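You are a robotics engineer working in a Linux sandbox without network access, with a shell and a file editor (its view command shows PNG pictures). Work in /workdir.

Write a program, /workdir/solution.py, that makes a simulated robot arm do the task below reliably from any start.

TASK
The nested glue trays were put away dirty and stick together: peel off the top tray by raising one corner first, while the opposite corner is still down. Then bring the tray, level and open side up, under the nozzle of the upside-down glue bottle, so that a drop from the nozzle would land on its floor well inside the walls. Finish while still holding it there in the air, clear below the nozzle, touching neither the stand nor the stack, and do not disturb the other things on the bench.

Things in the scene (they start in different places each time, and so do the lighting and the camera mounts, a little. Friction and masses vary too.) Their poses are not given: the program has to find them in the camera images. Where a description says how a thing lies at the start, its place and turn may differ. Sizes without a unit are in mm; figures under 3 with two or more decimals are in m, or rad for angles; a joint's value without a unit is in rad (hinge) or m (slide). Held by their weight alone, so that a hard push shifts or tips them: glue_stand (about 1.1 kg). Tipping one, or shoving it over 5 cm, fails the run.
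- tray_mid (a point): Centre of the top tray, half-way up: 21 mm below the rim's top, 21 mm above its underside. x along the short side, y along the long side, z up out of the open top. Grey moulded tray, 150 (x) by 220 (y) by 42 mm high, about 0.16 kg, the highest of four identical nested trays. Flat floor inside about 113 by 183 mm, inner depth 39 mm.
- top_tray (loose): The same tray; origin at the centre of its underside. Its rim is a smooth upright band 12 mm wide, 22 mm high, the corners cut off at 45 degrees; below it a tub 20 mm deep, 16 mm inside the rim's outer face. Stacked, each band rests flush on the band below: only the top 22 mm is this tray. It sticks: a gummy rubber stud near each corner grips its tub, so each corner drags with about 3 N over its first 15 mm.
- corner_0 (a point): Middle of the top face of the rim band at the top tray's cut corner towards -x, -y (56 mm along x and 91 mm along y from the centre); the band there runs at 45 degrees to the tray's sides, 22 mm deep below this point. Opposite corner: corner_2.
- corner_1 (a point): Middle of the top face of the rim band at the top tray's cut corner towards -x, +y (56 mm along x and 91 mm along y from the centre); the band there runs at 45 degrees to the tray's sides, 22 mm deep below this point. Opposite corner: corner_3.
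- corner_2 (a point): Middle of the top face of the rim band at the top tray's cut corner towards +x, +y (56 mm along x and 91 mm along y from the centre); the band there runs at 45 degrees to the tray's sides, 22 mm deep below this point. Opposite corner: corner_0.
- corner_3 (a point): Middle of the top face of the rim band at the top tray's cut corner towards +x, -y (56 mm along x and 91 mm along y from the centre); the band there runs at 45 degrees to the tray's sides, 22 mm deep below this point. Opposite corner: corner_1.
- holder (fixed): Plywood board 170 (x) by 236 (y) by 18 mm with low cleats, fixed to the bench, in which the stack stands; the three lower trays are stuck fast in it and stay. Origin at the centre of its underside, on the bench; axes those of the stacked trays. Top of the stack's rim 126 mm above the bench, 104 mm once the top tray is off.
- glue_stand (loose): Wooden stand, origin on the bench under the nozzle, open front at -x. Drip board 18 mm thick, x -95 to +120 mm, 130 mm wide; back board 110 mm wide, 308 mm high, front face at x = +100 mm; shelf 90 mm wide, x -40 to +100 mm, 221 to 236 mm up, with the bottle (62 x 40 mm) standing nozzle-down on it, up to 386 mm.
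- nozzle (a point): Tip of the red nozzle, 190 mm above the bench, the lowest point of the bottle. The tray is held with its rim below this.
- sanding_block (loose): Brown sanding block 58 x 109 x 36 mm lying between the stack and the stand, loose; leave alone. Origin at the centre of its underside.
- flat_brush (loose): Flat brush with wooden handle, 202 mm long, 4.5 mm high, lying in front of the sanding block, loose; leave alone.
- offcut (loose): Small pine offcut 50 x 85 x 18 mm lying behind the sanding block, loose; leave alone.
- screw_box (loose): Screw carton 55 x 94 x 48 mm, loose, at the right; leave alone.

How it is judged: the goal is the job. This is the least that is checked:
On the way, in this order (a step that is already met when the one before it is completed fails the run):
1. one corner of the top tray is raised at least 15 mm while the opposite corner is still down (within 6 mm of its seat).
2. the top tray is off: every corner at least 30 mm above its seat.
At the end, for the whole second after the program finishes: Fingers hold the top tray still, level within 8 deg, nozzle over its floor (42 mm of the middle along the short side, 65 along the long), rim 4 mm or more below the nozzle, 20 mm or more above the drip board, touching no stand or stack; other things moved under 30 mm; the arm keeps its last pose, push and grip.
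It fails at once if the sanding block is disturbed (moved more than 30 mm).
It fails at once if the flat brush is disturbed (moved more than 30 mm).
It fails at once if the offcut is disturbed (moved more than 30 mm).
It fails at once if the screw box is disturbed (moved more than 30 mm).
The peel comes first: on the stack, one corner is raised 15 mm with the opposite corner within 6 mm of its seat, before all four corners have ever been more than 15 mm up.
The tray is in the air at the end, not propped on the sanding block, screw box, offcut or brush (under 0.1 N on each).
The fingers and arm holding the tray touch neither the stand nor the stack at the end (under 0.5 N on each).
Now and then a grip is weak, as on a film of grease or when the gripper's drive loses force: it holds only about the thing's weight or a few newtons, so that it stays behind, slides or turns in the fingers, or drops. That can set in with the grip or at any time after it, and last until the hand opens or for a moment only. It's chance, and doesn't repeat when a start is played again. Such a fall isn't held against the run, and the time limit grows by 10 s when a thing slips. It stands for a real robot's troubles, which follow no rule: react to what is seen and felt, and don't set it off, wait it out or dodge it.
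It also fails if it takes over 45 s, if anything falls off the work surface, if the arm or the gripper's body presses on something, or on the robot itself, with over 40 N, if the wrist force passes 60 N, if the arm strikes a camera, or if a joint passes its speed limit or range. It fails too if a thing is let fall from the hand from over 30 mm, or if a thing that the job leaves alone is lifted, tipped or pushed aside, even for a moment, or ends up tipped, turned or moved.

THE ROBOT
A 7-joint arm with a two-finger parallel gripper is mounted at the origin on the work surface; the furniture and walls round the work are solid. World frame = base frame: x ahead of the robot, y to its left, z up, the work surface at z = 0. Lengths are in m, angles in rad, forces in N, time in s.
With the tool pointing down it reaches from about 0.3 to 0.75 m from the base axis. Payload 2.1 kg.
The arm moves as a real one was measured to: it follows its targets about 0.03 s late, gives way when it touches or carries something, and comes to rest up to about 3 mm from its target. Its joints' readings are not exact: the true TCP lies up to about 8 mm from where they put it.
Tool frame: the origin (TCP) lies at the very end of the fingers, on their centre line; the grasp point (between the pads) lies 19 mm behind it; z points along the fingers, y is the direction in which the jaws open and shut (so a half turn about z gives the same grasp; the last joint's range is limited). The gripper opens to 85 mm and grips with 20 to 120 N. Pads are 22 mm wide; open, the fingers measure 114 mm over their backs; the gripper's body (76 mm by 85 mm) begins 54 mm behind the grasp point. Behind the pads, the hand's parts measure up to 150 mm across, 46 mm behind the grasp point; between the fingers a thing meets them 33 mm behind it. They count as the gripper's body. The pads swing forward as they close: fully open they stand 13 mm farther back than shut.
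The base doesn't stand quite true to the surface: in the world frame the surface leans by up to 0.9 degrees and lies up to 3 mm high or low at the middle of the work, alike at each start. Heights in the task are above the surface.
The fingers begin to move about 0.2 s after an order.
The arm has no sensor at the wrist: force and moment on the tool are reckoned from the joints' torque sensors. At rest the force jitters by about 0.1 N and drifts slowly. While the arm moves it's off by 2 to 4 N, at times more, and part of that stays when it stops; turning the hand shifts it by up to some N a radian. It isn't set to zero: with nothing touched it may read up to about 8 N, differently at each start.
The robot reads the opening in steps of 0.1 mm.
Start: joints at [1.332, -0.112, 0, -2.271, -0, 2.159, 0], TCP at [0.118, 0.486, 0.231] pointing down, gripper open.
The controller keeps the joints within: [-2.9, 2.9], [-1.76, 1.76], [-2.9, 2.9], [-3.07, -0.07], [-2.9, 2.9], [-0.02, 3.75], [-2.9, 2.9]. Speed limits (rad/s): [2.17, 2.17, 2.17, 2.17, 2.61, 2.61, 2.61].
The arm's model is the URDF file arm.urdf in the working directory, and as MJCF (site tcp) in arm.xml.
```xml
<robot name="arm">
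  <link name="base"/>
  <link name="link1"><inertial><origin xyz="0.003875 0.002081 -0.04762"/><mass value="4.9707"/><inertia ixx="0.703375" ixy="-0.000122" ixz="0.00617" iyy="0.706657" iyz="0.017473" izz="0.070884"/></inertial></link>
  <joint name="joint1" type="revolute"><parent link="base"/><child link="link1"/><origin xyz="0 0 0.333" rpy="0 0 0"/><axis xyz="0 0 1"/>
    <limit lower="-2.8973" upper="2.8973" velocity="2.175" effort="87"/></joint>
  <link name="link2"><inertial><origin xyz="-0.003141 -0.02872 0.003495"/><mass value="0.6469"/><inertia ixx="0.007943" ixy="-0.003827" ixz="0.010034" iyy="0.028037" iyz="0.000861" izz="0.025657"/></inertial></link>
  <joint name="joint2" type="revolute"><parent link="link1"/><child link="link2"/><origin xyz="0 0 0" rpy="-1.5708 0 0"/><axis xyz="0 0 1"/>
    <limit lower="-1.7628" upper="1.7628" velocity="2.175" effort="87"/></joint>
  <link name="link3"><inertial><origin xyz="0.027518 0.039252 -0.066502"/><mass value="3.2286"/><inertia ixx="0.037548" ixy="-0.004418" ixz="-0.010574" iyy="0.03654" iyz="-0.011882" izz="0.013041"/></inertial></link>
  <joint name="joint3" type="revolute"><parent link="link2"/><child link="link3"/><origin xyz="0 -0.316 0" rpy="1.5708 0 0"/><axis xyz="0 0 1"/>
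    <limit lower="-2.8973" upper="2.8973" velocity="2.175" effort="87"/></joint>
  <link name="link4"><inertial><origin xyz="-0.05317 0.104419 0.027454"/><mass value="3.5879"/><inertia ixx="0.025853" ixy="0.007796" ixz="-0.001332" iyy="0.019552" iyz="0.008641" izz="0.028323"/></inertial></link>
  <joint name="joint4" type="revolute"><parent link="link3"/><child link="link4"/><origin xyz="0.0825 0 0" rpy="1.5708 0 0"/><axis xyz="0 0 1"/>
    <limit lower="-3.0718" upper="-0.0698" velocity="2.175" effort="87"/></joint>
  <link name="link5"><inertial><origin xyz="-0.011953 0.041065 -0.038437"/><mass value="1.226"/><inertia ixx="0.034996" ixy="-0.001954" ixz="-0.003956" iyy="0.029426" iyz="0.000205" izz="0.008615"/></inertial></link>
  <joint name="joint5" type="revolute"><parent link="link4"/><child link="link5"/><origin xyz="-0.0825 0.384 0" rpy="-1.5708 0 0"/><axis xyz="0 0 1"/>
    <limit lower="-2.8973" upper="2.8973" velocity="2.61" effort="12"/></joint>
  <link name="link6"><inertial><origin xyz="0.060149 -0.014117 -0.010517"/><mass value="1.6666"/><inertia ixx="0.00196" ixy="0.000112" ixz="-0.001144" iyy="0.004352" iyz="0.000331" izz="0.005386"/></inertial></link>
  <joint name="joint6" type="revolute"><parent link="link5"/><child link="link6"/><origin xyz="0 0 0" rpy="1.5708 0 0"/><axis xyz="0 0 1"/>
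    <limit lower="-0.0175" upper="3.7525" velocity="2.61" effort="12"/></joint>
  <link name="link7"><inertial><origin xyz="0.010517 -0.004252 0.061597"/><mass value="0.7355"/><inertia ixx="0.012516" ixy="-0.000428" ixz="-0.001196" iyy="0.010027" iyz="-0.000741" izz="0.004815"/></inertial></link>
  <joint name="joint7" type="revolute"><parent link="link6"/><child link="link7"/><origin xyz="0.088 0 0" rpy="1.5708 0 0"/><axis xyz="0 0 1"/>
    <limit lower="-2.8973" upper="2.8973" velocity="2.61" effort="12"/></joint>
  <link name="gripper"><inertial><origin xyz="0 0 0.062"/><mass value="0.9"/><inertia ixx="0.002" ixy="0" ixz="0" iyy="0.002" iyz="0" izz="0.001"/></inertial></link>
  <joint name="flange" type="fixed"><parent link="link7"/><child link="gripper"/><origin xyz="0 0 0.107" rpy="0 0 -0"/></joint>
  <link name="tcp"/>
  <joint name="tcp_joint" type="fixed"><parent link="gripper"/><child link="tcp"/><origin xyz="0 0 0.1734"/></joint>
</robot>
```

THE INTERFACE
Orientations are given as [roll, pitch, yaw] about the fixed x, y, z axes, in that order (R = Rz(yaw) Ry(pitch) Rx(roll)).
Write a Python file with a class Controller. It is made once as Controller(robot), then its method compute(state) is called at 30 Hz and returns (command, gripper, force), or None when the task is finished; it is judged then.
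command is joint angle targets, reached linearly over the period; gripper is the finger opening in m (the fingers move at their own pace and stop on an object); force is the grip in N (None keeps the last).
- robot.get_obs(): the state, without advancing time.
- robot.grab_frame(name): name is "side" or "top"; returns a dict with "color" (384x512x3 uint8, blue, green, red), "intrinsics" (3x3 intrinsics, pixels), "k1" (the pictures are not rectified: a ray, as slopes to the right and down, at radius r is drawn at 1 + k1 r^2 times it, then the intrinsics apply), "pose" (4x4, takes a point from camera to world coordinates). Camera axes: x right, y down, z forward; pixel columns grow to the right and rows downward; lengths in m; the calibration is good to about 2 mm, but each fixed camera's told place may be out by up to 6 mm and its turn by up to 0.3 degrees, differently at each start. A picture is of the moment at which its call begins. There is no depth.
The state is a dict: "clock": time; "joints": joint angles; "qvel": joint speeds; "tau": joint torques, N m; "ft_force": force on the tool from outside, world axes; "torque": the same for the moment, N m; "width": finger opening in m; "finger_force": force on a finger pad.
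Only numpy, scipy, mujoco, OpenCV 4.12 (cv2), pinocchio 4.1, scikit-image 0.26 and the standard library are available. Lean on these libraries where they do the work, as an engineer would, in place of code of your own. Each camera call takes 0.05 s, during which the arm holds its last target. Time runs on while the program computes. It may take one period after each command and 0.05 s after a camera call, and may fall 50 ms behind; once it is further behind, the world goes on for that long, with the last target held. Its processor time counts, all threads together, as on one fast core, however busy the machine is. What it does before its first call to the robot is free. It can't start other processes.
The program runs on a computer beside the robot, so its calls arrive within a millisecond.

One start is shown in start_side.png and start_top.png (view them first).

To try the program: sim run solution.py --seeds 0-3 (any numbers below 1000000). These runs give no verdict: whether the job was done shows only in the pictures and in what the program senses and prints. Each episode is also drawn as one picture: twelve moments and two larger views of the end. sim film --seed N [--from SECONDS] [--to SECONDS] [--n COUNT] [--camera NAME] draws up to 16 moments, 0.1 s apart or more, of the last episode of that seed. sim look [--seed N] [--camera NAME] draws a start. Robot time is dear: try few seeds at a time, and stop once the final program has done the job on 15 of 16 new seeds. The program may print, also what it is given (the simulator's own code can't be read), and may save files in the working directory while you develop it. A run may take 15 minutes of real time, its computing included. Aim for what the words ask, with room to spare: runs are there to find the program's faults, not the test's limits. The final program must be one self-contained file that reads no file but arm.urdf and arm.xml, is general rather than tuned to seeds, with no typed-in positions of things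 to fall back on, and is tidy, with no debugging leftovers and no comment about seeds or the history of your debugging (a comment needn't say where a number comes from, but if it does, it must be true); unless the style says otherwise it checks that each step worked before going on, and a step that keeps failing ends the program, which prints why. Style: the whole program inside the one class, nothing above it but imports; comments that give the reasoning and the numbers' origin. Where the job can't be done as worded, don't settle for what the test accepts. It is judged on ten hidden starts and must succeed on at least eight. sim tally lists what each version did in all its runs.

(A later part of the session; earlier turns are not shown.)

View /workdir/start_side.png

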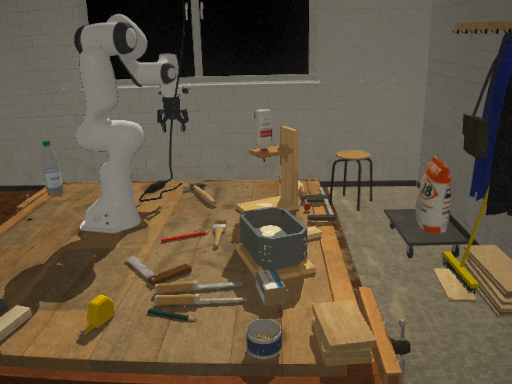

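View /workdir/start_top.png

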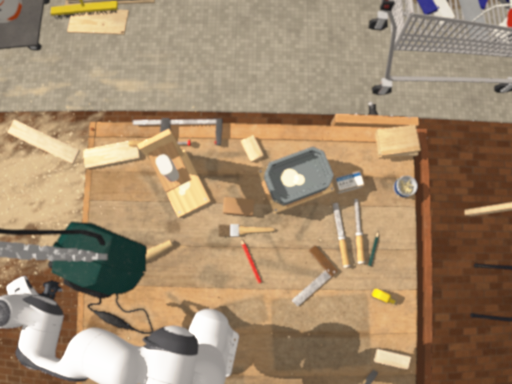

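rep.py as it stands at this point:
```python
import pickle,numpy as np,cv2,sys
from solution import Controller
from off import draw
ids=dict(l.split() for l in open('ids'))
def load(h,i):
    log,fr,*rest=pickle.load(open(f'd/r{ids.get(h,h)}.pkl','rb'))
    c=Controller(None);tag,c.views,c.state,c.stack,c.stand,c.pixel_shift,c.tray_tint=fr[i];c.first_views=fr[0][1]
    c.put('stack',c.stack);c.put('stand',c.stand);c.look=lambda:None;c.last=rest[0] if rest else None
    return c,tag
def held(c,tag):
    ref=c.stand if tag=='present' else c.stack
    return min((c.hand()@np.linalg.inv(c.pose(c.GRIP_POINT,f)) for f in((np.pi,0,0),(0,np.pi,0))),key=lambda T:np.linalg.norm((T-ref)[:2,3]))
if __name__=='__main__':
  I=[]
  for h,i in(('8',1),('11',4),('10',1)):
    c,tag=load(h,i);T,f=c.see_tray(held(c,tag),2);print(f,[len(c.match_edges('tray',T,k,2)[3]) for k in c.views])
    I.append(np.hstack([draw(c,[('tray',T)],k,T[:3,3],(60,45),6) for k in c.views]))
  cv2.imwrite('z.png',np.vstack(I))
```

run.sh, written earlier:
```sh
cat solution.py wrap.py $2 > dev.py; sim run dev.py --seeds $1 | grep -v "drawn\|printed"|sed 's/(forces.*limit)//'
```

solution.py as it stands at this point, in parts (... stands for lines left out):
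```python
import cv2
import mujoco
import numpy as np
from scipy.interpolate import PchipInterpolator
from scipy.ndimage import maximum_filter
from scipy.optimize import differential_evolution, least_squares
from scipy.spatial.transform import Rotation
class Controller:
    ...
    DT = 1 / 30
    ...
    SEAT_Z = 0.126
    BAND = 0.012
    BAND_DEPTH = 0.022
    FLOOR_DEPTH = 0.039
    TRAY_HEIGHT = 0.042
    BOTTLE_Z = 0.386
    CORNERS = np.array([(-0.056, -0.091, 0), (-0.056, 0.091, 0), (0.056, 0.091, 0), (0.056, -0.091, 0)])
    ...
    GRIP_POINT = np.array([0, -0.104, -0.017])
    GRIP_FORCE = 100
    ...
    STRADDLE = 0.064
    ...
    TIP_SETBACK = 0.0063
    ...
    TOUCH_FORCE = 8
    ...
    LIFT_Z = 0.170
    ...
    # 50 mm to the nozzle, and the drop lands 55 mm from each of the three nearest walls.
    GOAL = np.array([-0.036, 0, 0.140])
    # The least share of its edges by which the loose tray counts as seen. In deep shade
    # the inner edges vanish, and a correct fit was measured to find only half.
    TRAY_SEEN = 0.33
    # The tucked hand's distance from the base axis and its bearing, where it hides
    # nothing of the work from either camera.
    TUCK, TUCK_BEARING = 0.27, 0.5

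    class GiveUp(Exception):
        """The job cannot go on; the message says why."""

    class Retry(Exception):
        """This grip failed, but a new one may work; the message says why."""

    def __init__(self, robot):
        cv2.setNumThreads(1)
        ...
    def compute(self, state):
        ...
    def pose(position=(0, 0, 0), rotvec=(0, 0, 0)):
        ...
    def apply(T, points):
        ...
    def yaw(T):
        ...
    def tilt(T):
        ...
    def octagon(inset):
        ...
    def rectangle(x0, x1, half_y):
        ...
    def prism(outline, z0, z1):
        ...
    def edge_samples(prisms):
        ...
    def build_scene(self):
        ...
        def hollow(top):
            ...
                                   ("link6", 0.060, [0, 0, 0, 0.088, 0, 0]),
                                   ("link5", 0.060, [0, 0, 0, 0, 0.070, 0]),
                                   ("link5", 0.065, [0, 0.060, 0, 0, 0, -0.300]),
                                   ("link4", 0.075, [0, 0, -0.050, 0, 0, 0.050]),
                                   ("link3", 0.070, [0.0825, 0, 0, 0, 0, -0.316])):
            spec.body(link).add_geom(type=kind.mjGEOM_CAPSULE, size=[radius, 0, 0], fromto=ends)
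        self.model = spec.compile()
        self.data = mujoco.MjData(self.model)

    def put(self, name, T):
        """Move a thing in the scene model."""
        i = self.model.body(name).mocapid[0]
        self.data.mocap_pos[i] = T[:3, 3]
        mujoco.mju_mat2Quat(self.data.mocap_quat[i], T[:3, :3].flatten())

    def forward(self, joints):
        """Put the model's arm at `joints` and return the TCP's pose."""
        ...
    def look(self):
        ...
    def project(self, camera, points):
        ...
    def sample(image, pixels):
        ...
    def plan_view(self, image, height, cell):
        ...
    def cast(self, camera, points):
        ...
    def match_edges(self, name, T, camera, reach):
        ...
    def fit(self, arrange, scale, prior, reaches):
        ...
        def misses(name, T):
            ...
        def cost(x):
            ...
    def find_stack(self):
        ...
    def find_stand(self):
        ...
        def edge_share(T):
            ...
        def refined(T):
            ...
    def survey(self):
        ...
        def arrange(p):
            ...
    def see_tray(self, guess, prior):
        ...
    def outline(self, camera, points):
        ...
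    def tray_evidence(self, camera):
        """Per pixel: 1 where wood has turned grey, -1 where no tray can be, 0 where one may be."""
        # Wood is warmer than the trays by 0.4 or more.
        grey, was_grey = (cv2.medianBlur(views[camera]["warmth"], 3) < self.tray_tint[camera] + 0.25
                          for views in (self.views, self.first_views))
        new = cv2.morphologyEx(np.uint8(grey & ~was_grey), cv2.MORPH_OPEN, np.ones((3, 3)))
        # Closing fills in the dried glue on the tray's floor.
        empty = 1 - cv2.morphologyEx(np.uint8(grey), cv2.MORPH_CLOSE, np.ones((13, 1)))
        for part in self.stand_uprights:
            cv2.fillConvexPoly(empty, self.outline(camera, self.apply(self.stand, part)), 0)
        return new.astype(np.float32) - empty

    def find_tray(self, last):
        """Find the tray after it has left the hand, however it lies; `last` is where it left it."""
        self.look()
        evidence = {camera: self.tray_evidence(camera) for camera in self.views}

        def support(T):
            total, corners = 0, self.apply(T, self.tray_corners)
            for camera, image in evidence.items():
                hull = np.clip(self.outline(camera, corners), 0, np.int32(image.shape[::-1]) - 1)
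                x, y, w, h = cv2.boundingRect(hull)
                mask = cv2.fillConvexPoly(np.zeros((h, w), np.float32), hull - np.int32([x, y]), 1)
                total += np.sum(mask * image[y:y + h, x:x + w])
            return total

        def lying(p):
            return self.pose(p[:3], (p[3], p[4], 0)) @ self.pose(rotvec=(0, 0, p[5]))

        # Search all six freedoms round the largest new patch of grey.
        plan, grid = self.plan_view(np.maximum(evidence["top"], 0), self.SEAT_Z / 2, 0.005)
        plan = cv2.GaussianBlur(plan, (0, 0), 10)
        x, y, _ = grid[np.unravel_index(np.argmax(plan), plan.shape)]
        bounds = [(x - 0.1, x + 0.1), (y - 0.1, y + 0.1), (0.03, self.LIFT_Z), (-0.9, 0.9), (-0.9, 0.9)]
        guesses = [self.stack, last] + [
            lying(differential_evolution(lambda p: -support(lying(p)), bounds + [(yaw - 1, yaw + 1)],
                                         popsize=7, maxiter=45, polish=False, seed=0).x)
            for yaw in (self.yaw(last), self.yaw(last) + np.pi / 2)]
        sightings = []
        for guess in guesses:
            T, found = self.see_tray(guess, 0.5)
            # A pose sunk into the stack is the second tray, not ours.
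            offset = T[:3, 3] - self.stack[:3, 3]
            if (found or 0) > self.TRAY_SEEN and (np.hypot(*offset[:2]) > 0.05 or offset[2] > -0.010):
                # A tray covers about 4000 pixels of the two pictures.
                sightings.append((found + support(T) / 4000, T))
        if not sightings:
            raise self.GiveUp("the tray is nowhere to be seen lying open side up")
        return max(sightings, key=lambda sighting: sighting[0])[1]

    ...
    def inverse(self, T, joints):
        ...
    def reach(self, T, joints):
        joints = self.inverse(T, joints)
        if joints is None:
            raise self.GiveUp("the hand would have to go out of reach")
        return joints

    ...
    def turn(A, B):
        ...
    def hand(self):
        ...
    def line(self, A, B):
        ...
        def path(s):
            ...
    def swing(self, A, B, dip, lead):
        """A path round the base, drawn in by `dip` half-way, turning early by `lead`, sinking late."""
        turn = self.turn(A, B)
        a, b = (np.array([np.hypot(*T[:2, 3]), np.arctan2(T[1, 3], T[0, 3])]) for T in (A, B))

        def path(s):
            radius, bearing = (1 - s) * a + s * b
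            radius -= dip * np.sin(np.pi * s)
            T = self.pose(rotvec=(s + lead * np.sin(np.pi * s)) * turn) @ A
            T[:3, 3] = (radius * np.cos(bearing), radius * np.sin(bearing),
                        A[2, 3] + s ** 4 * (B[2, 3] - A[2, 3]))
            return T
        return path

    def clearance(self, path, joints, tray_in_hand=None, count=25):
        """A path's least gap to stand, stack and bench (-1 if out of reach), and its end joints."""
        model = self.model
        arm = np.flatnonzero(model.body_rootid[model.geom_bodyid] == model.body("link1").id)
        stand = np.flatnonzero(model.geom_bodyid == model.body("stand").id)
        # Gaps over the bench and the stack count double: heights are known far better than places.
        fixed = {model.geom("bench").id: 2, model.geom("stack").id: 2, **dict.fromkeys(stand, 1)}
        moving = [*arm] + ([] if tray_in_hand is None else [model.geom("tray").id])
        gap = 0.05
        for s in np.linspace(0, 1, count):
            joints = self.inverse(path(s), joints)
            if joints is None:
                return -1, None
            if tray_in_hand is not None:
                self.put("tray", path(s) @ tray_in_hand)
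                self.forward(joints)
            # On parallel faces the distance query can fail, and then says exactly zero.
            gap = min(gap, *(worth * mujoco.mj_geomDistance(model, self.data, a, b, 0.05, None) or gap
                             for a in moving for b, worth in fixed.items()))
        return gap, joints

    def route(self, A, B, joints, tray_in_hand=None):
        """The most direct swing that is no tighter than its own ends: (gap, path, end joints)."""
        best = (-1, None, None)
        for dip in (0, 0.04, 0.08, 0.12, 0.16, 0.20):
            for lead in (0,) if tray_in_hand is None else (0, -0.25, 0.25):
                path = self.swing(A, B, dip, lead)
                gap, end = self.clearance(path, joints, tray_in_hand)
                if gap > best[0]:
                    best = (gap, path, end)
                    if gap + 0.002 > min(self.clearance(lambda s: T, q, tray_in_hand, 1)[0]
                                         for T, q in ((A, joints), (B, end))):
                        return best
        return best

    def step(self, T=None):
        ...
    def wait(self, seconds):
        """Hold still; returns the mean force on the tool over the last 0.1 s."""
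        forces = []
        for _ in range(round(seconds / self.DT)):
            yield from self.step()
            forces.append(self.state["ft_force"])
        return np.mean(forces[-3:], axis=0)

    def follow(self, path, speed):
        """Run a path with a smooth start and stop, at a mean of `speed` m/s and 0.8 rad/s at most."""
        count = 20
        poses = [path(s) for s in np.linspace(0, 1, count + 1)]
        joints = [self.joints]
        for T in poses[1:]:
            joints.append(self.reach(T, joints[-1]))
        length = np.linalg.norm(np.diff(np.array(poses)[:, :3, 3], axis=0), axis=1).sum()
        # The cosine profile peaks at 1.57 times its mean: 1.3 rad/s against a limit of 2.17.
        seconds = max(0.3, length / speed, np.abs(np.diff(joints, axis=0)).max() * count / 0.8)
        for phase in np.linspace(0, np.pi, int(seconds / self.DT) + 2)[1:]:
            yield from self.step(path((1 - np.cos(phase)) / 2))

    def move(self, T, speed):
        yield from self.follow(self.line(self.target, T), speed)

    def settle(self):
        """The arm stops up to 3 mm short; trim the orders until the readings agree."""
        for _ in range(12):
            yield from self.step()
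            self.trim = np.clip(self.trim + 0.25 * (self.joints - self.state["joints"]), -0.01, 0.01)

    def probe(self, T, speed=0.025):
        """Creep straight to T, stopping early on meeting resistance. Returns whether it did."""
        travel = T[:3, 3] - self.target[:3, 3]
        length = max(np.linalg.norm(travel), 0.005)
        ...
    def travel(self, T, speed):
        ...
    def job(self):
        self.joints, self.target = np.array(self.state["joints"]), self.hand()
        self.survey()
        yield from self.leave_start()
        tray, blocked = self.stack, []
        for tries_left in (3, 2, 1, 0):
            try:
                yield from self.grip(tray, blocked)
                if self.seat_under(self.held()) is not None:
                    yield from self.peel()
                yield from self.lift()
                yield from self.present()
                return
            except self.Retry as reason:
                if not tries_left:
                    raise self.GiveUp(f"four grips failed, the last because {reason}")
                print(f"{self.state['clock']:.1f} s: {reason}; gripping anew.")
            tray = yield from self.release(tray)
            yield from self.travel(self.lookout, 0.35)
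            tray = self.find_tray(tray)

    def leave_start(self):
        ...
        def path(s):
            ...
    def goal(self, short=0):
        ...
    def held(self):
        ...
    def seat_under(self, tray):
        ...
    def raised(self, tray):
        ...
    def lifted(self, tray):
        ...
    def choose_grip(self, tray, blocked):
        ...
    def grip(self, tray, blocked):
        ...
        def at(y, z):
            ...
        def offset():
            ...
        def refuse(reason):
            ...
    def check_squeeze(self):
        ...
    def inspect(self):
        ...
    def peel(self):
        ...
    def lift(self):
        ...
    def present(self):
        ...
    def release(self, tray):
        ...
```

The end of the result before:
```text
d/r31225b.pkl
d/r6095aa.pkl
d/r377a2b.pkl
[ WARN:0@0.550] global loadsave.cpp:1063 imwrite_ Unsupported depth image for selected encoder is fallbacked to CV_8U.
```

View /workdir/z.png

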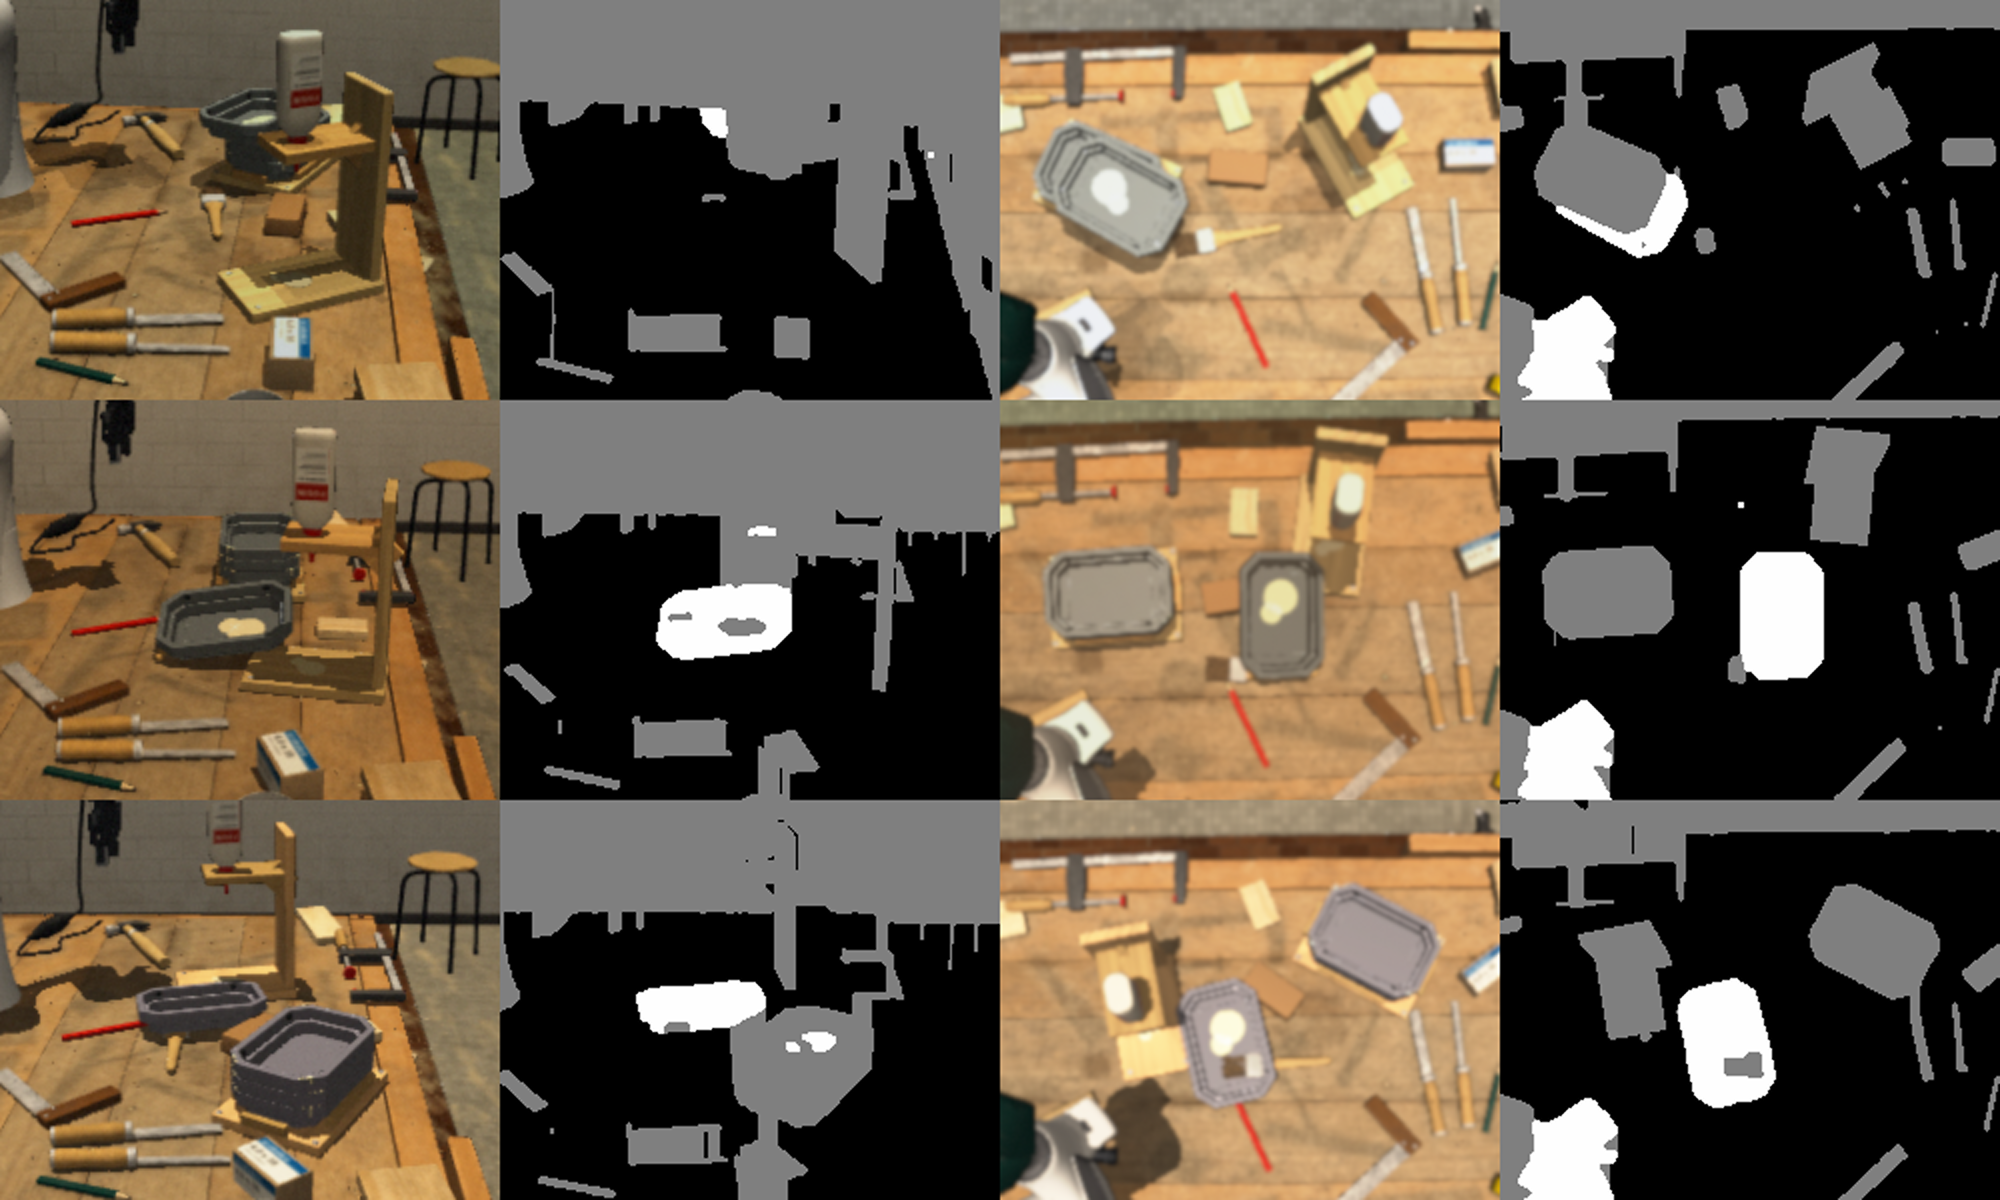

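```bash
cd /workdir; python3 - <<'E'
s=open('solution.py').read()
def R(a,b):
    global s
    assert s.count(a)==1,a; s=s.replace(a,b)
R('''        return new.astype(np.float32) - empty
''','''        evidence = new.astype(np.float32) - empty
        # The arm is grey too, and has moved: blank out its parts' boxes, made 10 mm larger.
        self.forward(self.state["joints"])
        cube = self.prism(self.rectangle(-1, 1, 1), -1, 1)
        for geom in self.arm_geoms:
            box = cube * (self.model.geom_aabb[geom, 3:] + 0.01)
            box = box @ self.data.geom_xmat[geom].reshape(3, 3).T + self.data.geom_xpos[geom]
            cv2.fillConvexPoly(evidence, self.outline(camera, box), 0)
        return evidence
''')
R('''        arm = np.flatnonzero(model.body_rootid[model.geom_bodyid] == model.body("link1").id)
''','')
R("moving = [*arm]","moving = [*self.arm_geoms]")
R('''        self.data = mujoco.MjData(self.model)
''','''        self.data = mujoco.MjData(self.model)
        roots = self.model.body_rootid[self.model.geom_bodyid]
        self.arm_geoms = np.flatnonzero(roots == self.model.body("link1").id)
''')
R('''            if joints is None:
                return -1, None''','''            if joints is None or joints[0] > self.LEAD_BEARING:
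                return -1, None''')
R('''    TUCK, TUCK_BEARING = 0.27, 0.5
''','''    TUCK, TUCK_BEARING = 0.27, 0.5
    # Joint 1 goes no farther left during the work, as the cable reel's lead hangs at 1.1 rad.
    LEAD_BEARING = 0.75
''')
a=s.index("        # Search all six freedoms"); b=s.index("        guesses = ")
s=s[:a]+'''        # Search all six freedoms for the outline that best covers the new grey.
        x, y = last[:2, 3]
        bounds = [(x - 0.2, x + 0.2), (y - 0.2, y + 0.2), (0.03, self.LIFT_Z), (-0.9, 0.9), (-0.9, 0.9)]
'''+s[b:]
open('solution.py','w').write(s)
E
cat > fnd.py <<'E'
from rep import *
import glob,time
I=[]
for p in sorted(glob.glob('d/rk*')):
    h=p[3:-4]; fr=pickle.load(open(p,'rb'))[1]; i=[f[0] for f in fr].index('find'); c,_=load(h,i)
    log=pickle.load(open(p,'rb'))[0]; j=[l[0] for l in log].index('release'); k=[l[0] for l in log].index('peel')
    inv=min((np.linalg.inv(c.pose(c.GRIP_POINT,f)) for f in((np.pi,0,0),(0,np.pi,0))),key=lambda v:np.linalg.norm((log[k][3]@v-c.stack)[:2,3]))
    last=log[j][3]@inv
    f0=c.see_tray
    def st(g,*p):
        T,f=f0(g,*p)
        if len(sys.argv)>1: print('   ',g[:3,3],'%.0f'%c.tilt(g),T[:3,3],'%.0f %.2f'%(c.tilt(T),f or -1))
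        return T,f
    c.see_tray=st;t=time.process_time()
    try:T=c.find_tray(last)
    except c.GiveUp: T=last;print('FAIL')
    print(h,T[:3,3],'%.1f'%c.tilt(T),'%.2fs'%(time.process_time()-t),f0(T,.5)[1])
    I+=[draw(c,[('tray',T)],k,T[:3,3],(60,45),4) for k in c.views]
I+=[I[0]*0]*(-len(I)%4)
cv2.imwrite('z.png',np.vstack([np.hstack(I[i:i+4]) for i in range(0,len(I),4)]))
E
OMP_NUM_THREADS=1 python3 fnd.py v; python3 - <<'E'
import pickle,numpy as np
np.set_printoptions(precision=2,suppress=True)
log=pickle.load(open('/workdir/d/r31225b.pkl','rb'))[0]
for l in log[::30]: print(l[0],'%.1f'%l[1]['clock'],l[1]['joints'],l[3][:3,3])
E
```

View /workdir/z.png

```text
    [ 0.592 -0.356  0.133] 0 [ 0.588 -0.354  0.13 ] 2 0.60
    [ 0.418 -0.056  0.174] 0 [ 0.416 -0.082  0.172] 6 0.31
    [ 0.418 -0.091  0.059] 9 [ 0.416 -0.091  0.057] 6 0.93
    [ 0.415 -0.086  0.057] 10 [ 0.416 -0.091  0.057] 6 0.91
k31225b [ 0.416 -0.091  0.057] 6.1 0.52s 0.9342857142857143
    [0.528 0.13  0.131] 0 [0.524 0.127 0.132] 4 0.53
    [0.452 0.054 0.175] 0 [0.465 0.049 0.169] 6 0.32
    [0.489 0.089 0.146] 10 [0.487 0.087 0.15 ] 1 0.90
    [0.484 0.051 0.146] 53 [0.483 0.048 0.14 ] 52 0.32
k377a2b [0.487 0.087 0.15 ] 1.1 0.60s 0.9087301587301587
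    [0.496 0.101 0.131] 0 [0.496 0.101 0.108] 1 0.92
    [ 0.511 -0.188  0.161] 0 [ 0.525 -0.194  0.153] 4 0.24
    [ 0.45  -0.199  0.071] 17 [ 0.453 -0.201  0.071] 16 0.82
    [ 0.447 -0.194  0.068] 22 [ 0.452 -0.201  0.071] 17 0.76
k6095aa [ 0.453 -0.201  0.071] 16.2 0.52s 0.8179775280898877
 0.0 [ 1.33 -0.11 -0.   -2.27 -0.    2.16  0.  ] [0.12 0.48 0.23]
 1.5 [ 1.62 -0.28 -0.   -2.45 -0.    2.16  0.27] [-0.02  0.44  0.23]
 2.5 [ 1.13 -0.92 -0.01 -2.91 -0.    1.98  0.61] [0.12 0.24 0.23]
 3.5 [ 0.51 -0.92 -0.   -2.91 -0.    1.98  0.6 ] [0.24 0.13 0.23]
grip 4.9 [ 0.44 -0.97 -0.   -2.93 -0.    1.96  0.56] [0.24 0.11 0.23]
grip 5.9 [ 0.25 -1.08 -0.   -2.98 -0.    1.89  0.44] [0.23 0.06 0.23]
grip 6.9 [-0.02 -0.95 -0.   -2.93 -0.    1.98  0.26] [ 0.26 -0.01  0.23]
grip 7.9 [-0.32 -0.37 -0.   -2.59 -0.    2.22  0.07] [ 0.39 -0.13  0.21]
grip 8.9 [-0.55  0.2  -0.   -2.01 -0.    2.22 -0.09] [ 0.5  -0.31  0.18]
grip 9.9 [-0.67  0.54 -0.   -1.57 -0.    2.11 -0.16] [ 0.54 -0.43  0.15]
grip 10.9 [-0.67  0.6  -0.   -1.56 -0.    2.15 -0.17] [ 0.55 -0.44  0.12]
grip 11.9 [-0.67  0.65 -0.   -1.57 -0.    2.21 -0.17] [ 0.55 -0.44  0.09]
grip 12.9 [-0.67  0.61 -0.   -1.56 -0.    2.17 -0.17] [ 0.55 -0.44  0.11]
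grip 13.9 [-0.67  0.61  0.   -1.56 -0.    2.17 -0.17] [ 0.55 -0.44  0.12]
grip 14.9 [-0.69  0.62  0.   -1.55 -0.    2.17 -0.19] [ 0.54 -0.45  0.12]
peel 15.9 [-0.68  0.63  0.   -1.51 -0.03  2.12 -0.16] [ 0.54 -0.45  0.12]
peel 16.9 [-0.65  0.67  0.   -1.37 -0.12  1.95 -0.09] [ 0.54 -0.44  0.14]
lift 18.0 [-0.69  0.57  0.   -1.5  -0.    2.07 -0.17] [ 0.55 -0.44  0.16]
present 19.2 [-0.65  0.43  0.   -1.73 -0.    2.16 -0.06] [ 0.53 -0.39  0.16]
present 20.2 [-0.51  0.01  0.01 -2.33  0.    2.33  0.36] [ 0.44 -0.24  0.16]
present 21.2 [-0.32 -0.47  0.01 -2.83  0.    2.36  0.85] [ 0.33 -0.11  0.16]
release 22.2 [-0.28 -0.62  0.   -2.82  0.    2.21  0.93] [ 0.32 -0.09  0.2 ]
release 23.2 [ 0.23 -0.98  0.01 -3.    0.    2.03  0.69] [0.25 0.06 0.2 ]
grip 25.0 [ 0.47 -0.94  0.   -2.91  0.    1.97  0.58] [0.24 0.12 0.23]
grip 26.0 [ 0.32 -1.05  0.   -2.96  0.    1.91  0.48] [0.23 0.08 0.23]
grip 27.0 [ 0.07 -1.06  0.   -2.97  0.01  1.9   0.31] [0.24 0.02 0.23]
grip 28.0 [-0.22 -0.65  0.   -2.77  0.02  2.11  0.11] [ 0.32 -0.07  0.22]
grip 29.0 [-0.48 -0.05  0.   -2.28  0.03  2.22 -0.06] [ 0.45 -0.23  0.2 ]
grip 30.0 [-0.65  0.42  0.   -1.72  0.03  2.12 -0.18] [ 0.52 -0.39  0.17]
grip 31.0 [-0.7   0.59  0.   -1.49  0.03  2.04 -0.21] [ 0.54 -0.45  0.15]
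grip 32.0 [-0.7   0.63  0.   -1.52  0.03  2.11 -0.21] [ 0.54 -0.44  0.12]
grip 33.0 [-0.7   0.63  0.   -1.53  0.03  2.13 -0.21] [ 0.54 -0.44  0.11]
grip 34.0 [-0.7   0.63  0.   -1.53  0.03  2.13 -0.21] [ 0.54 -0.44  0.11]
release 35.0 [-0.7   0.63 -0.   -1.53  0.03  2.13 -0.21] [ 0.54 -0.44  0.11]
release 36.0 [-0.69  0.55 -0.   -1.52  0.01  2.07 -0.19] [ 0.54 -0.45  0.17]
release 37.0 [-0.61  0.36 -0.   -1.8   0.01  2.16 -0.14] [ 0.52 -0.37  0.17]
release 38.0 [-0.39 -0.09 -0.   -2.41  0.01  2.32  0.  ] [ 0.44 -0.18  0.17]
release 39.0 [-0.08 -0.61 -0.   -2.89  0.01  2.27  0.21] [ 0.32 -0.03  0.17]
release 40.0 [ 0.22 -0.91 -0.   -3.01  0.01  2.1   0.41] [0.26 0.06 0.19]
release 41.0 [ 0.43 -0.94 -0.   -2.95  0.01  2.02  0.55] [0.24 0.11 0.22]
```

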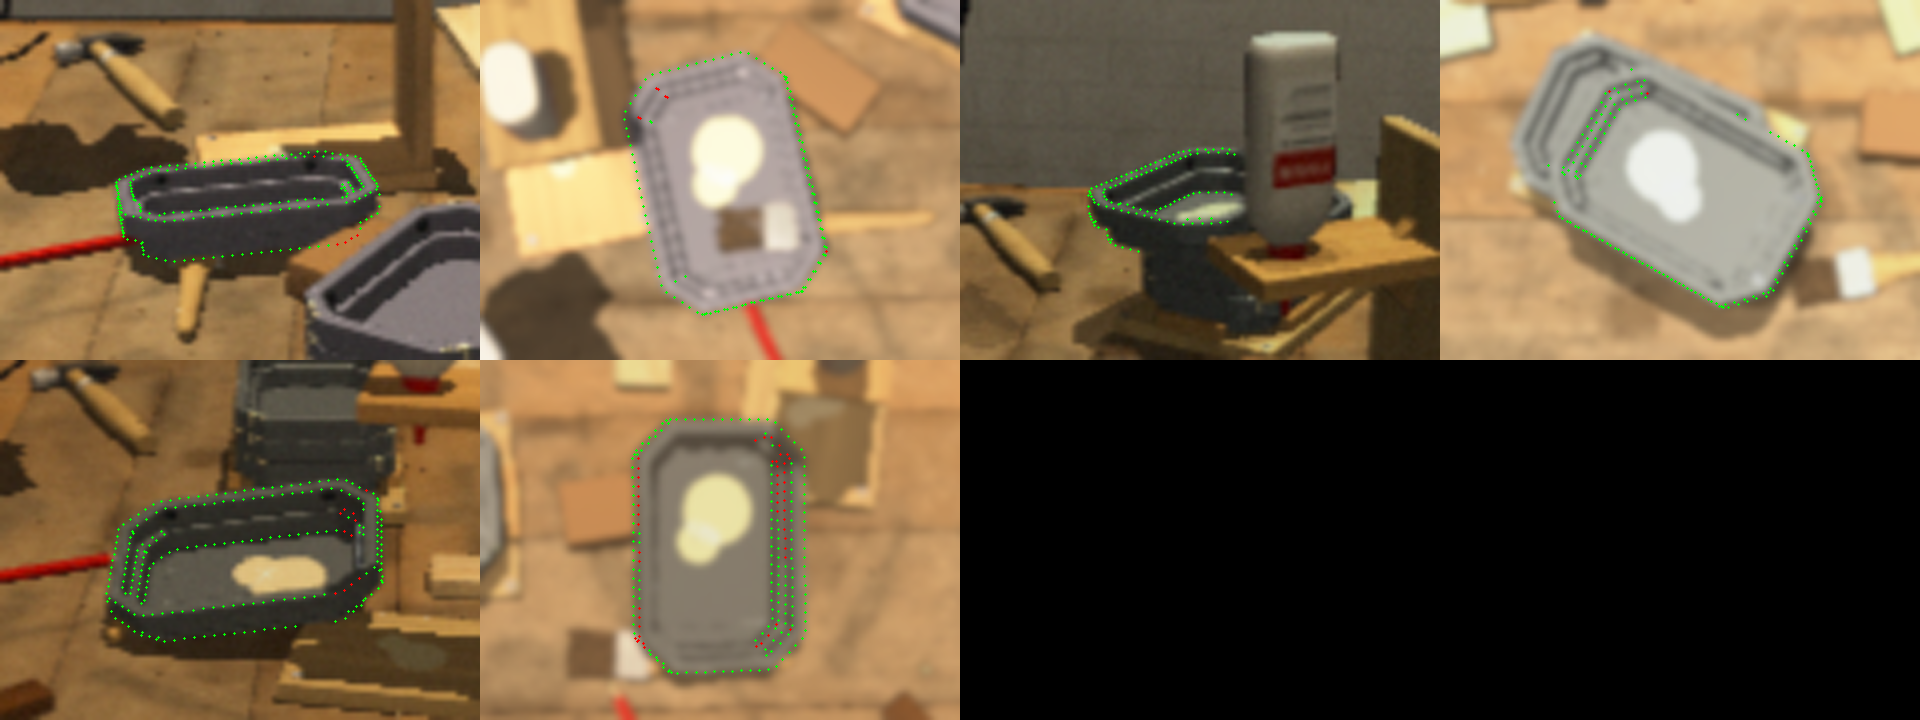

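```bash
cd /workdir; python3 - <<'E'
s=open('solution.py').read()
def R(a,b):
    global s
    assert s.count(a)==1,a; s=s.replace(a,b)
R("            radius -= dip * np.sin(np.pi * s)\n","            radius -= dip * np.sin(np.pi * s) * max(radius - self.TUCK, 0)\n")
R('''"""A path round the base, drawn in by `dip` half-way, turning early by `lead`, sinking late."""''','''"""A path round the base that changes height late.

        Half-way it is drawn in by the share `dip` of the way to the tuck, and its turning
        is ahead by the share `lead`.
        """''')
R("(0, 0.04, 0.08, 0.12, 0.16, 0.20)","(0, 0.25, 0.5, 0.75, 1)")
a=s.index("    def follow("); b=s.index("    def move(")
s=s[:a]+'''    def follow(self, path, speed):
        """Run a path with a smooth start and stop, at a mean of at most `speed` m/s."""
        knots = np.linspace(0, 1, 21)
        poses, joints = np.array([path(s) for s in knots]), [self.joints]
        for T in poses[1:]:
            joints.append(self.reach(T, joints[-1]))
        # The cosine profile peaks at 1.57 times its mean: 0.9 rad/s makes 1.4, of 2.17 allowed.
        lengths = np.linalg.norm(np.diff(poses[:, :3, 3], axis=0), axis=1)
        spans = np.maximum(lengths / speed, np.abs(np.diff(joints, axis=0)).max(1) / 0.9)
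        times = np.r_[0, np.cumsum(np.maximum(spans, 0.3 / len(spans)))]
        progress = PchipInterpolator(times / times[-1], knots)
        zero = self.state["ft_force"]
        for phase in np.linspace(0, np.pi, int(times[-1] / self.DT) + 2)[1:]:
            yield from self.step(path(float(progress((1 - np.cos(phase)) / 2))))
            # Four studs and the tray's weight come to 14 N; the rest allows for the reading's error.
            if np.linalg.norm(self.state["ft_force"] - zero) > 28:
                if self.hold is None:
                    raise self.GiveUp("the arm has run into something")
                raise self.Retry("the tray is caught on something")

'''+s[b:]
R('''                if self.seat_under(self.held()) is not None:
''','''                if self.seat_under(tray) is not None and self.raised(tray).min() < 0.010:
''')
R('''                yield from self.grip(tray, blocked)
''','''                yield from self.grip(tray, blocked)
                tray = self.held()
''')
open('solution.py','w').write(s)
E
for p in "16 0.7" "17 1.4" "18 2.4"; do set -- $p; sed "s/DELAY/$2/" inj.py > i2.py; sh run.sh $1 i2.py; done
```

```text
seed 16: ran (27.56 s, 1.96 s of it while the program computed)
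  peaks : {'wrist_N': 10.46, 'joint_speed': 0.81}
    peel t11.2 f0.89 dp [-0.  -0.6 -0.1] dr [-0.7  0.2  0.2] up [33.1 13.   0.6 20.7] w9.4
    lift t12.3 f0.92 dp [-0.5 -0.7 -0.3] dr [-0.8  0.3  0.2] up [44.7 41.7 40.7 43.7] w9.4
    inject 13.0417
    13.6 s: the tray slipped out of the fingers; gripping anew.
    find t15.6 f0.58 dp [-1.6 -5.7 -0.8] dr [-1.1 -1.4  0.1] up [-0.4 -3.9 -1.2  2.4] w63.9
    find t15.6 f0.58 dp [3.  0.9 4.3] dr [-0.5 -3.3 -0.6] up [45.7 44.  49.8 51.5] w63.9
    find t15.6 f0.92 dp [-2.6 -3.6 11.2] dr [12.7 -9.1  2.4] up [21.1 17.7 16.5 19.9] w63.9
    find t15.6 f0.25 dp [-0.1  4.4  1.2] dr [-4.6  0.8  1.9] up [-54.5  45.3  89.3 -10.5] w63.9
      -> tray [481.5  53.  150.1] tilt 1.3
    lift t21.9 f0.92 dp [ 0.2 -0.5 -1.1] dr [-0.5 -0.1 -0. ] up [42.6 39.7 39.9 42.9] w9.3
    present t25.5 f0.88 dp [-0.1  1.7 -0.1] dr [-0.3 -0.2  0.5] at [-48.1   0.3 138.5] w9.3
    present t26.1 f0.84 dp [-0.2  1.6 -0.3] dr [-0.2 -0.3  0.3] at [-36.1   0.2 140. ] w9.3
    Holding the tray under the nozzle: 0 mm from the aim, 0.2 degrees from level.
    ID 377a2b minff 0
1 run
seed 17: ran (26.9 s, 1.17 s of it while the program computed)
  peaks : {'wrist_N': 7.73, 'joint_speed': 0.81}
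    peel t10.8 f0.82 dp [-0.5 -0.6 -0.2] dr [-0.6 -0.1  0.1] up [31.7 12.   0.7 20.5] w9.4
    lift t11.9 f0.81 dp [-0.3 -0.4 -0.3] dr [-1.   0.4  0.4] up [45.  41.7 40.6 43.8] w9.4
    inject 13.3333
    13.9 s: the tray slipped out of the fingers; gripping anew.
    find t16.6 f0.93 dp [ -0.1  -1.4 -22.6] dr [0.3 0.1 0.5] up [-22.9 -22.  -22.2 -23.1] w63.9
    find t16.6 f0.22 dp [-0.2 -7.9  0.4] dr [2.9 3.7 3.1] up [14.1 23.8 16.5  6.7] w63.9
    find t16.6 f0.91 dp [-1.2  1.4 -0.3] dr [ 0.6  0.6 -0. ] up [-67.8 -66.3 -62.9 -64.3] w63.9
    find t16.6 f0.90 dp [ 6.7 -2.3  2. ] dr [  5.5   1.2 -19.9] up [-67.4 -66.6 -63.4 -64.2] w63.9
      -> tray [ 513.9 -250.7   65.8] tilt 1.6
    lift t24.0 f0.88 dp [ 0.1 -6.9 -2.1] dr [-0.5  0.3  0.1] up [12.3  9.7  9.7 12.2] w9.4
    present t24.6 f0.88 dp [ 2.7 -6.  -2.4] dr [-0.8  0.8 -0. ] at [-54.9  -2.8 136. ] w9.4
    present t25.4 f0.90 dp [ 2.7 -6.  -2.4] dr [-0.7  0.8 -0. ] at [-37.1   0.6 140.6] w9.4
    Holding the tray under the nozzle: 1 mm from the aim, 0.2 degrees from level.
    ID 6095aa minff 0
1 run
seed 18: ran (30.07 s, 1.77 s of it while the program computed)
  peaks : {'wrist_N': 7.73, 'joint_speed': 0.83}
    peel t12.1 f0.69 dp [ 0.6 -1.1 -0. ] dr [-0.6  0.5  0.2] up [32.3 12.8  0.2 19.7] w9.4
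    lift t13.3 f0.79 dp [ 0.4 -0.3  0.2] dr [-0.4  0.5  0.2] up [44.6 43.4 42.  43.2] w9.4
    inject 15.725
    16.3 s: the tray slipped out of the fingers; gripping anew.
    find t18.3 f0.61 dp [-4.4 -0.  -2.8] dr [1.5 1.7 0.1] up [-3.5  1.2 -2.1 -6.7] w63.9
    find t18.3 f0.24 dp [ 1.9  6.4 -6.1] dr [-4.3 -8.6 -0.4] up [30.2 17.  33.8 47. ] w63.9
    find t18.3 f0.94 dp [ 0.2 -1.8 -0.5] dr [0.8 3.2 0. ] up [-68.2 -62.6 -72.9 -78.5] w63.9
    find t18.3 f0.95 dp [-1.6 -0.9 -6.5] dr [  6.8   2.2 -17.5] up [-67.8 -62.8 -73.1 -78.2] w63.9
      -> tray [390.5 -86.7  62.2] tilt 5.6
    lift t26.2 f0.75 dp [ 1.1 -7.4 -2.6] dr [-0.8 -0.1 -0. ] up [41.1 40.  40.  41.2] w9.1
    present t27.9 f0.55 dp [ 7.9 -3.  -2.2] dr [-0.3 -0.1  0.1] at [-51.9  -5.7 136.6] w9.1
    present t28.6 f0.61 dp [ 8.  -2.8 -1.9] dr [-0.3 -0.3 -0.1] at [-35.5  -0.4 140.5] w9.1
    Holding the tray under the nozzle: 1 mm from the aim, 0.2 degrees from level.
    ID 31225b minff 0
1 run
```

```bash
cd /workdir; python3 - <<'E'
import pickle,numpy as np
np.set_printoptions(precision=2,suppress=True)
log=pickle.load(open('/workdir/d/r31225b.pkl','rb'))[0]
for i,l in enumerate(log):
    if np.abs(l[1]['qvel']).max()>1.45 and i%2: print(l[0],'%.2f'%l[1]['clock'],l[1]['qvel'],l[1]['ft_force'])
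F=np.array([l[1]['ft_force'] for l in log]);print(F.min(0),F.max(0),F[0])
E
ls -t pics | head -3; cp pics/$(ls -t pics | head -1) z.png
```

View /workdir/z.png

```text
 1.25 [ 0.35 -0.85  0.02 -0.88  0.    0.    1.58] [-9.32  0.45 -0.48]
 1.38 [-0.21 -1.52 -0.15 -1.3   0.   -0.15  0.63] [ 0.5  -1.59 -1.44]
 1.45 [-0.05 -1.48 -0.03 -1.15  0.   -0.28  0.74] [ 2.03 -3.88  0.93]
 1.72 [-1.53 -1.33 -0.21 -0.68 -0.08 -0.58  0.23] [-3.56 -2.01  0.15]
 1.78 [-1.76 -0.94 -0.06 -0.42 -0.05 -0.39 -0.12] [ 2.5  -3.3   0.67]
 1.85 [-1.54 -0.17  0.14 -0.07  0.01 -0.02 -0.14] [ 2.2  -3.95  1.18]
grip 4.11 [-0.86  1.79  0.02  1.13  0.    0.56 -0.59] [ 1.23 -2.07  0.08]
grip 4.17 [-0.62  1.71  0.    1.21  0.    0.41 -0.4 ] [ 3.45 -1.86 -0.77]
[-9.61 -8.36 -4.98] [6.6  2.11 9.07] [-1.37 -1.46  0.06]
film_44_18.png
film_43_17.png
film_42_16.png
```

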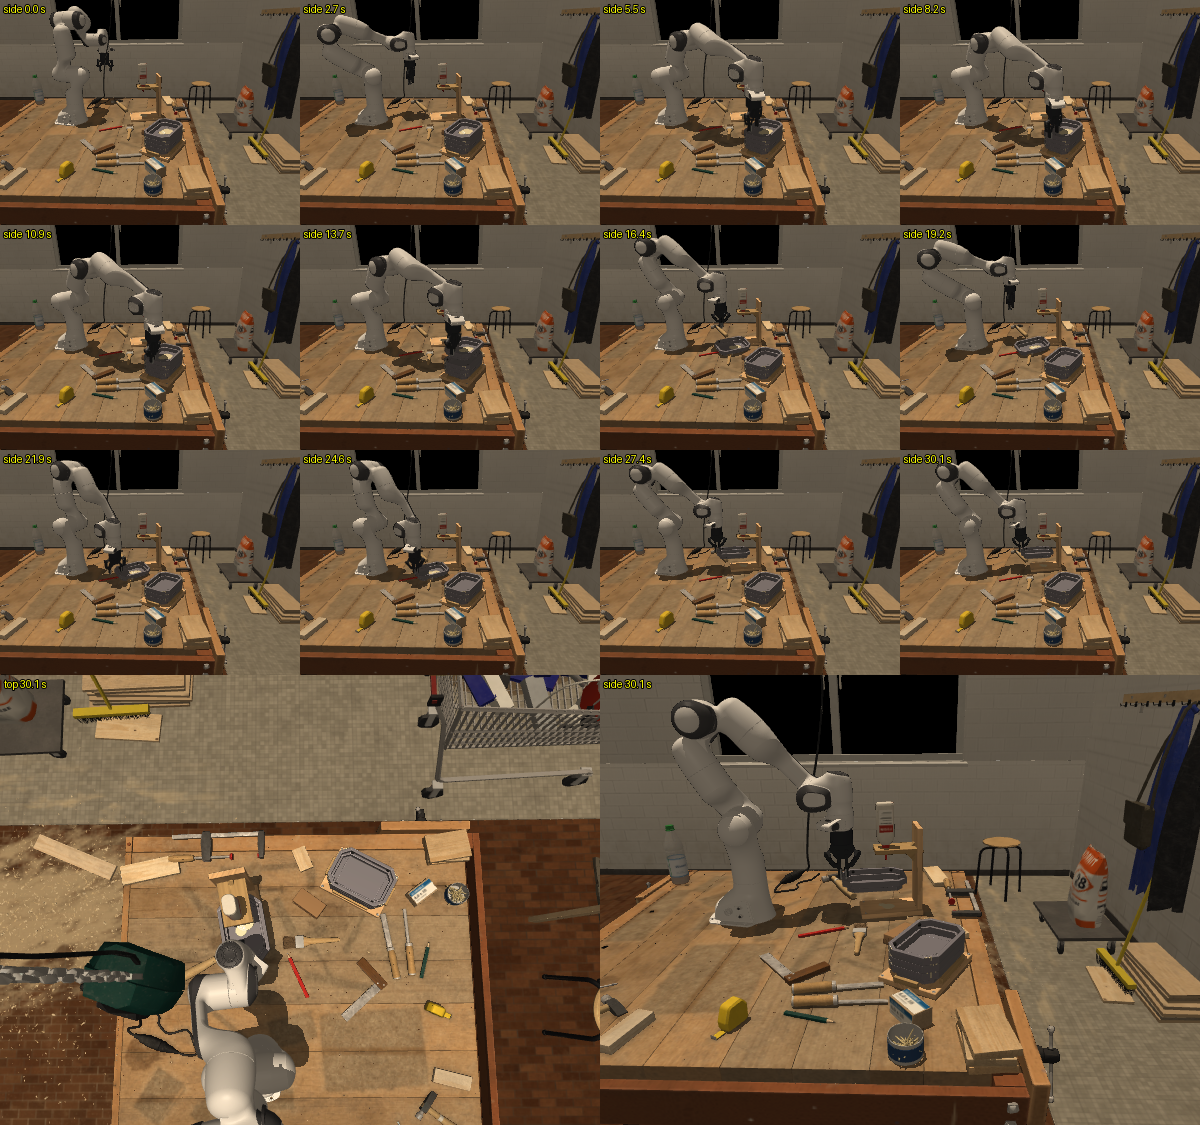

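```bash
cd /workdir; python3 - <<'E'
s=open('solution.py').read()
def R(a,b):
    global s
    assert s.count(a)==1,a; s=s.replace(a,b)
R("0.9 rad/s makes 1.4, of","0.8 rad/s makes 1.3, of")
R("np.abs(np.diff(joints, axis=0)).max(1) / 0.9)","np.linalg.norm(np.diff(joints, axis=0), axis=1) / 0.8)")
open('solution.py','w').write(s)
E
cat > inj2.py <<'E'

Base2=Controller
class Controller(Base2):
    ph=0
    def compute(s,st):
        if s.ph==1: st=dict(st,finger_force=12.)
        r=super().compute(st)
        if s.ph==0 and s.tag=='TAG' and st['clock']-s.t0>.7: s.ph=1
        if r and s.ph==1:
            if r[1]>.01: s.ph=2
            else: r=(r[0],r[1],20)
        return r
E
for p in "19 lift" "20 present" "21 peel"; do set -- $p; sed "s/TAG/$2/" inj2.py > i2.py; sh run.sh $1 i2.py; done
```

```text
seed 19: ran (34.89 s, 1.79 s of it while the program computed)
  peaks : {'wrist_N': 9.91, 'joint_speed': 0.57}
    peel t13.2 f0.69 dp [-0.6 -0.6  0.9] dr [-1.3  0.2 -0.3] up [34.2 12.1  0.1 22.3] w9.4
    14.4 s: the grip is weak; gripping anew.
    find t19.2 f0.89 dp [-2.   2.6  9.1] dr [ 0.1 -7.1  0.3] up [ 1.9  2.4 16.3 15.8] w63.9
    find t19.2 f0.89 dp [-2.7  0.6 -4.5] dr [ 0.1 -7.2  0.4] up [ 2.   2.4 16.3 15.9] w63.9
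    find t19.2 f0.39 dp [ 3.7  4.8 -4.6] dr [ 1.9 -0.4 -4.4] up [-82.6 -77.9  23.2  18.4] w63.9
    find t19.2 f0.45 dp [ 7.9  0.8 -3.7] dr [-5.9 -2.   2.8] up [  17.7 -154.1 -147.6   24.2] w63.9
      -> tray [ 537.2 -257.2  141.3] tilt 7.1
    peel t27.7 f0.64 dp [-0.7 -0.6  0.9] dr [-0.8  0.2 -0.1] up [33.8 13.7  1.9 22. ] w9.4
    lift t28.9 f0.84 dp [-0.6 -0.1 -0.4] dr [-0.6  0.2  0.5] up [44.  42.1 41.4 43.3] w9.4
    present t32.6 f0.71 dp [ 5.4 -4.3 -0. ] dr [-0.  -0.5  0.6] at [-53.7  -4.6 139. ] w9.4
    present t33.4 f0.68 dp [ 5.8 -4.7  0.2] dr [-0.2 -0.4  0.3] at [-36.2  -0.6 140.2] w9.4
    Holding the tray under the nozzle: 1 mm from the aim, 0.2 degrees from level.
    ID b71b12 minff 12
1 run
seed 20: ran (35.28 s, 1.62 s of it while the program computed)
  peaks : {'wrist_N': 10.08, 'joint_speed': 0.57}
    peel t13.5 f0.74 dp [-1.   0.5  0.2] dr [ 0.1  0.1 -0.4] up [31.1 12.4  0.6 19.3] w9.4
    lift t14.6 f0.62 dp [-0.   0.8 -3.8] dr [ 0.6  0.4 -0.1] up [38.4 39.3 38.1 37.2] w8.9
    18.6 s: the grip is weak; gripping anew.
    find t24.3 f0.61 dp [-4.6  2.  -3.7] dr [2.  0.8 0.9] up [-6.1  0.2 -1.4 -7.7] w63.9
    find t24.3 f0.83 dp [-1.1 -9.1 -7. ] dr [-0.   0.4  0.3] up [-67.7 -68.  -68.9 -68.7] w63.9
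    find t24.3 f0.84 dp [ 0.6  1.2 -5.5] dr [1.7 0.8 0.7] up [-67.8 -67.8 -68.9 -68.9] w63.9
    find t24.3 f0.42 dp [ 7.4 -0.5 -2.8] dr [ 0.2 -0.1  5.4] up [ -24.6  -58.2 -128.1  -94.5] w63.9
      -> tray [433.6 170.1  64.1] tilt 0.6
    lift t32.3 f0.64 dp [-0.4 -3.9 -1.6] dr [-0.4 -0.4  0.7] up [10.6  9.1  9.1 10.6] w9.4
    present t33.0 f0.65 dp [-0.5 -4.3 -1.6] dr [-0.4 -0.4  0.6] at [-53.9   2.2 137.3] w9.4
    present t33.8 f0.62 dp [-0.7 -3.7 -1.6] dr [-0.5 -0.5  0.6] at [-35.4  -0.  140. ] w9.4
    Holding the tray under the nozzle: 1 mm from the aim, 0.2 degrees from level.
    ID 5bdcb6 minff 11
1 run
seed 21: ran (29.48 s, 1.52 s of it while the program computed)
  peaks : {'wrist_N': 9.58, 'joint_speed': 0.57}
    11.4 s: the tray slipped out of the fingers; gripping anew.
    find t14.1 f0.90 dp [ 0.1 -0.6 -0.1] dr [-0.1  0.5  0.2] up [ 0.4  0.2 -0.7 -0.5] w63.9
    find t14.1 f0.90 dp [ -1.2  -3.  -12.9] dr [ 3.7 -3.6  0.2] up [ 1.   0.3 -1.1 -0.4] w63.9
    find t14.1 f0.26 dp [-8.7  3.4  4.5] dr [-0.1  3.3 -4.1] up [ -30.1 -115.5  -31.4   54. ] w63.9
    find t14.1 f0.23 dp [13.4  7.1 -3.9] dr [ 3.5 -1.7  0.5] up [  36.  -117.2  -82.5   70.6] w63.9
      -> tray [525.9 174.9 131.3] tilt 0.8
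    peel t23.5 f0.87 dp [-0.1 -0.4 -1.6] dr [-0.2 -0.5  0.1] up [29.2  9.9 -0.7 18.6] w9.2
    lift t24.7 f0.83 dp [-0.6 -0.2 -1.9] dr [-0.7 -0.2  0.3] up [41.8 38.7 39.3 42.4] w9.2
    present t27.2 f0.87 dp [ 1.5 -5.  -4. ] dr [-0.8 -1.6 -0.4] at [-53.3  -1.1 135.1] w9.2
    present t28.0 f0.86 dp [ 1.2 -4.7 -4.1] dr [-1.  -1.4 -0.2] at [-34.9  -0.8 139.8] w9.2
    Holding the tray under the nozzle: 1 mm from the aim, 0.0 degrees from level.
    ID 324077 minff 12
1 run
```

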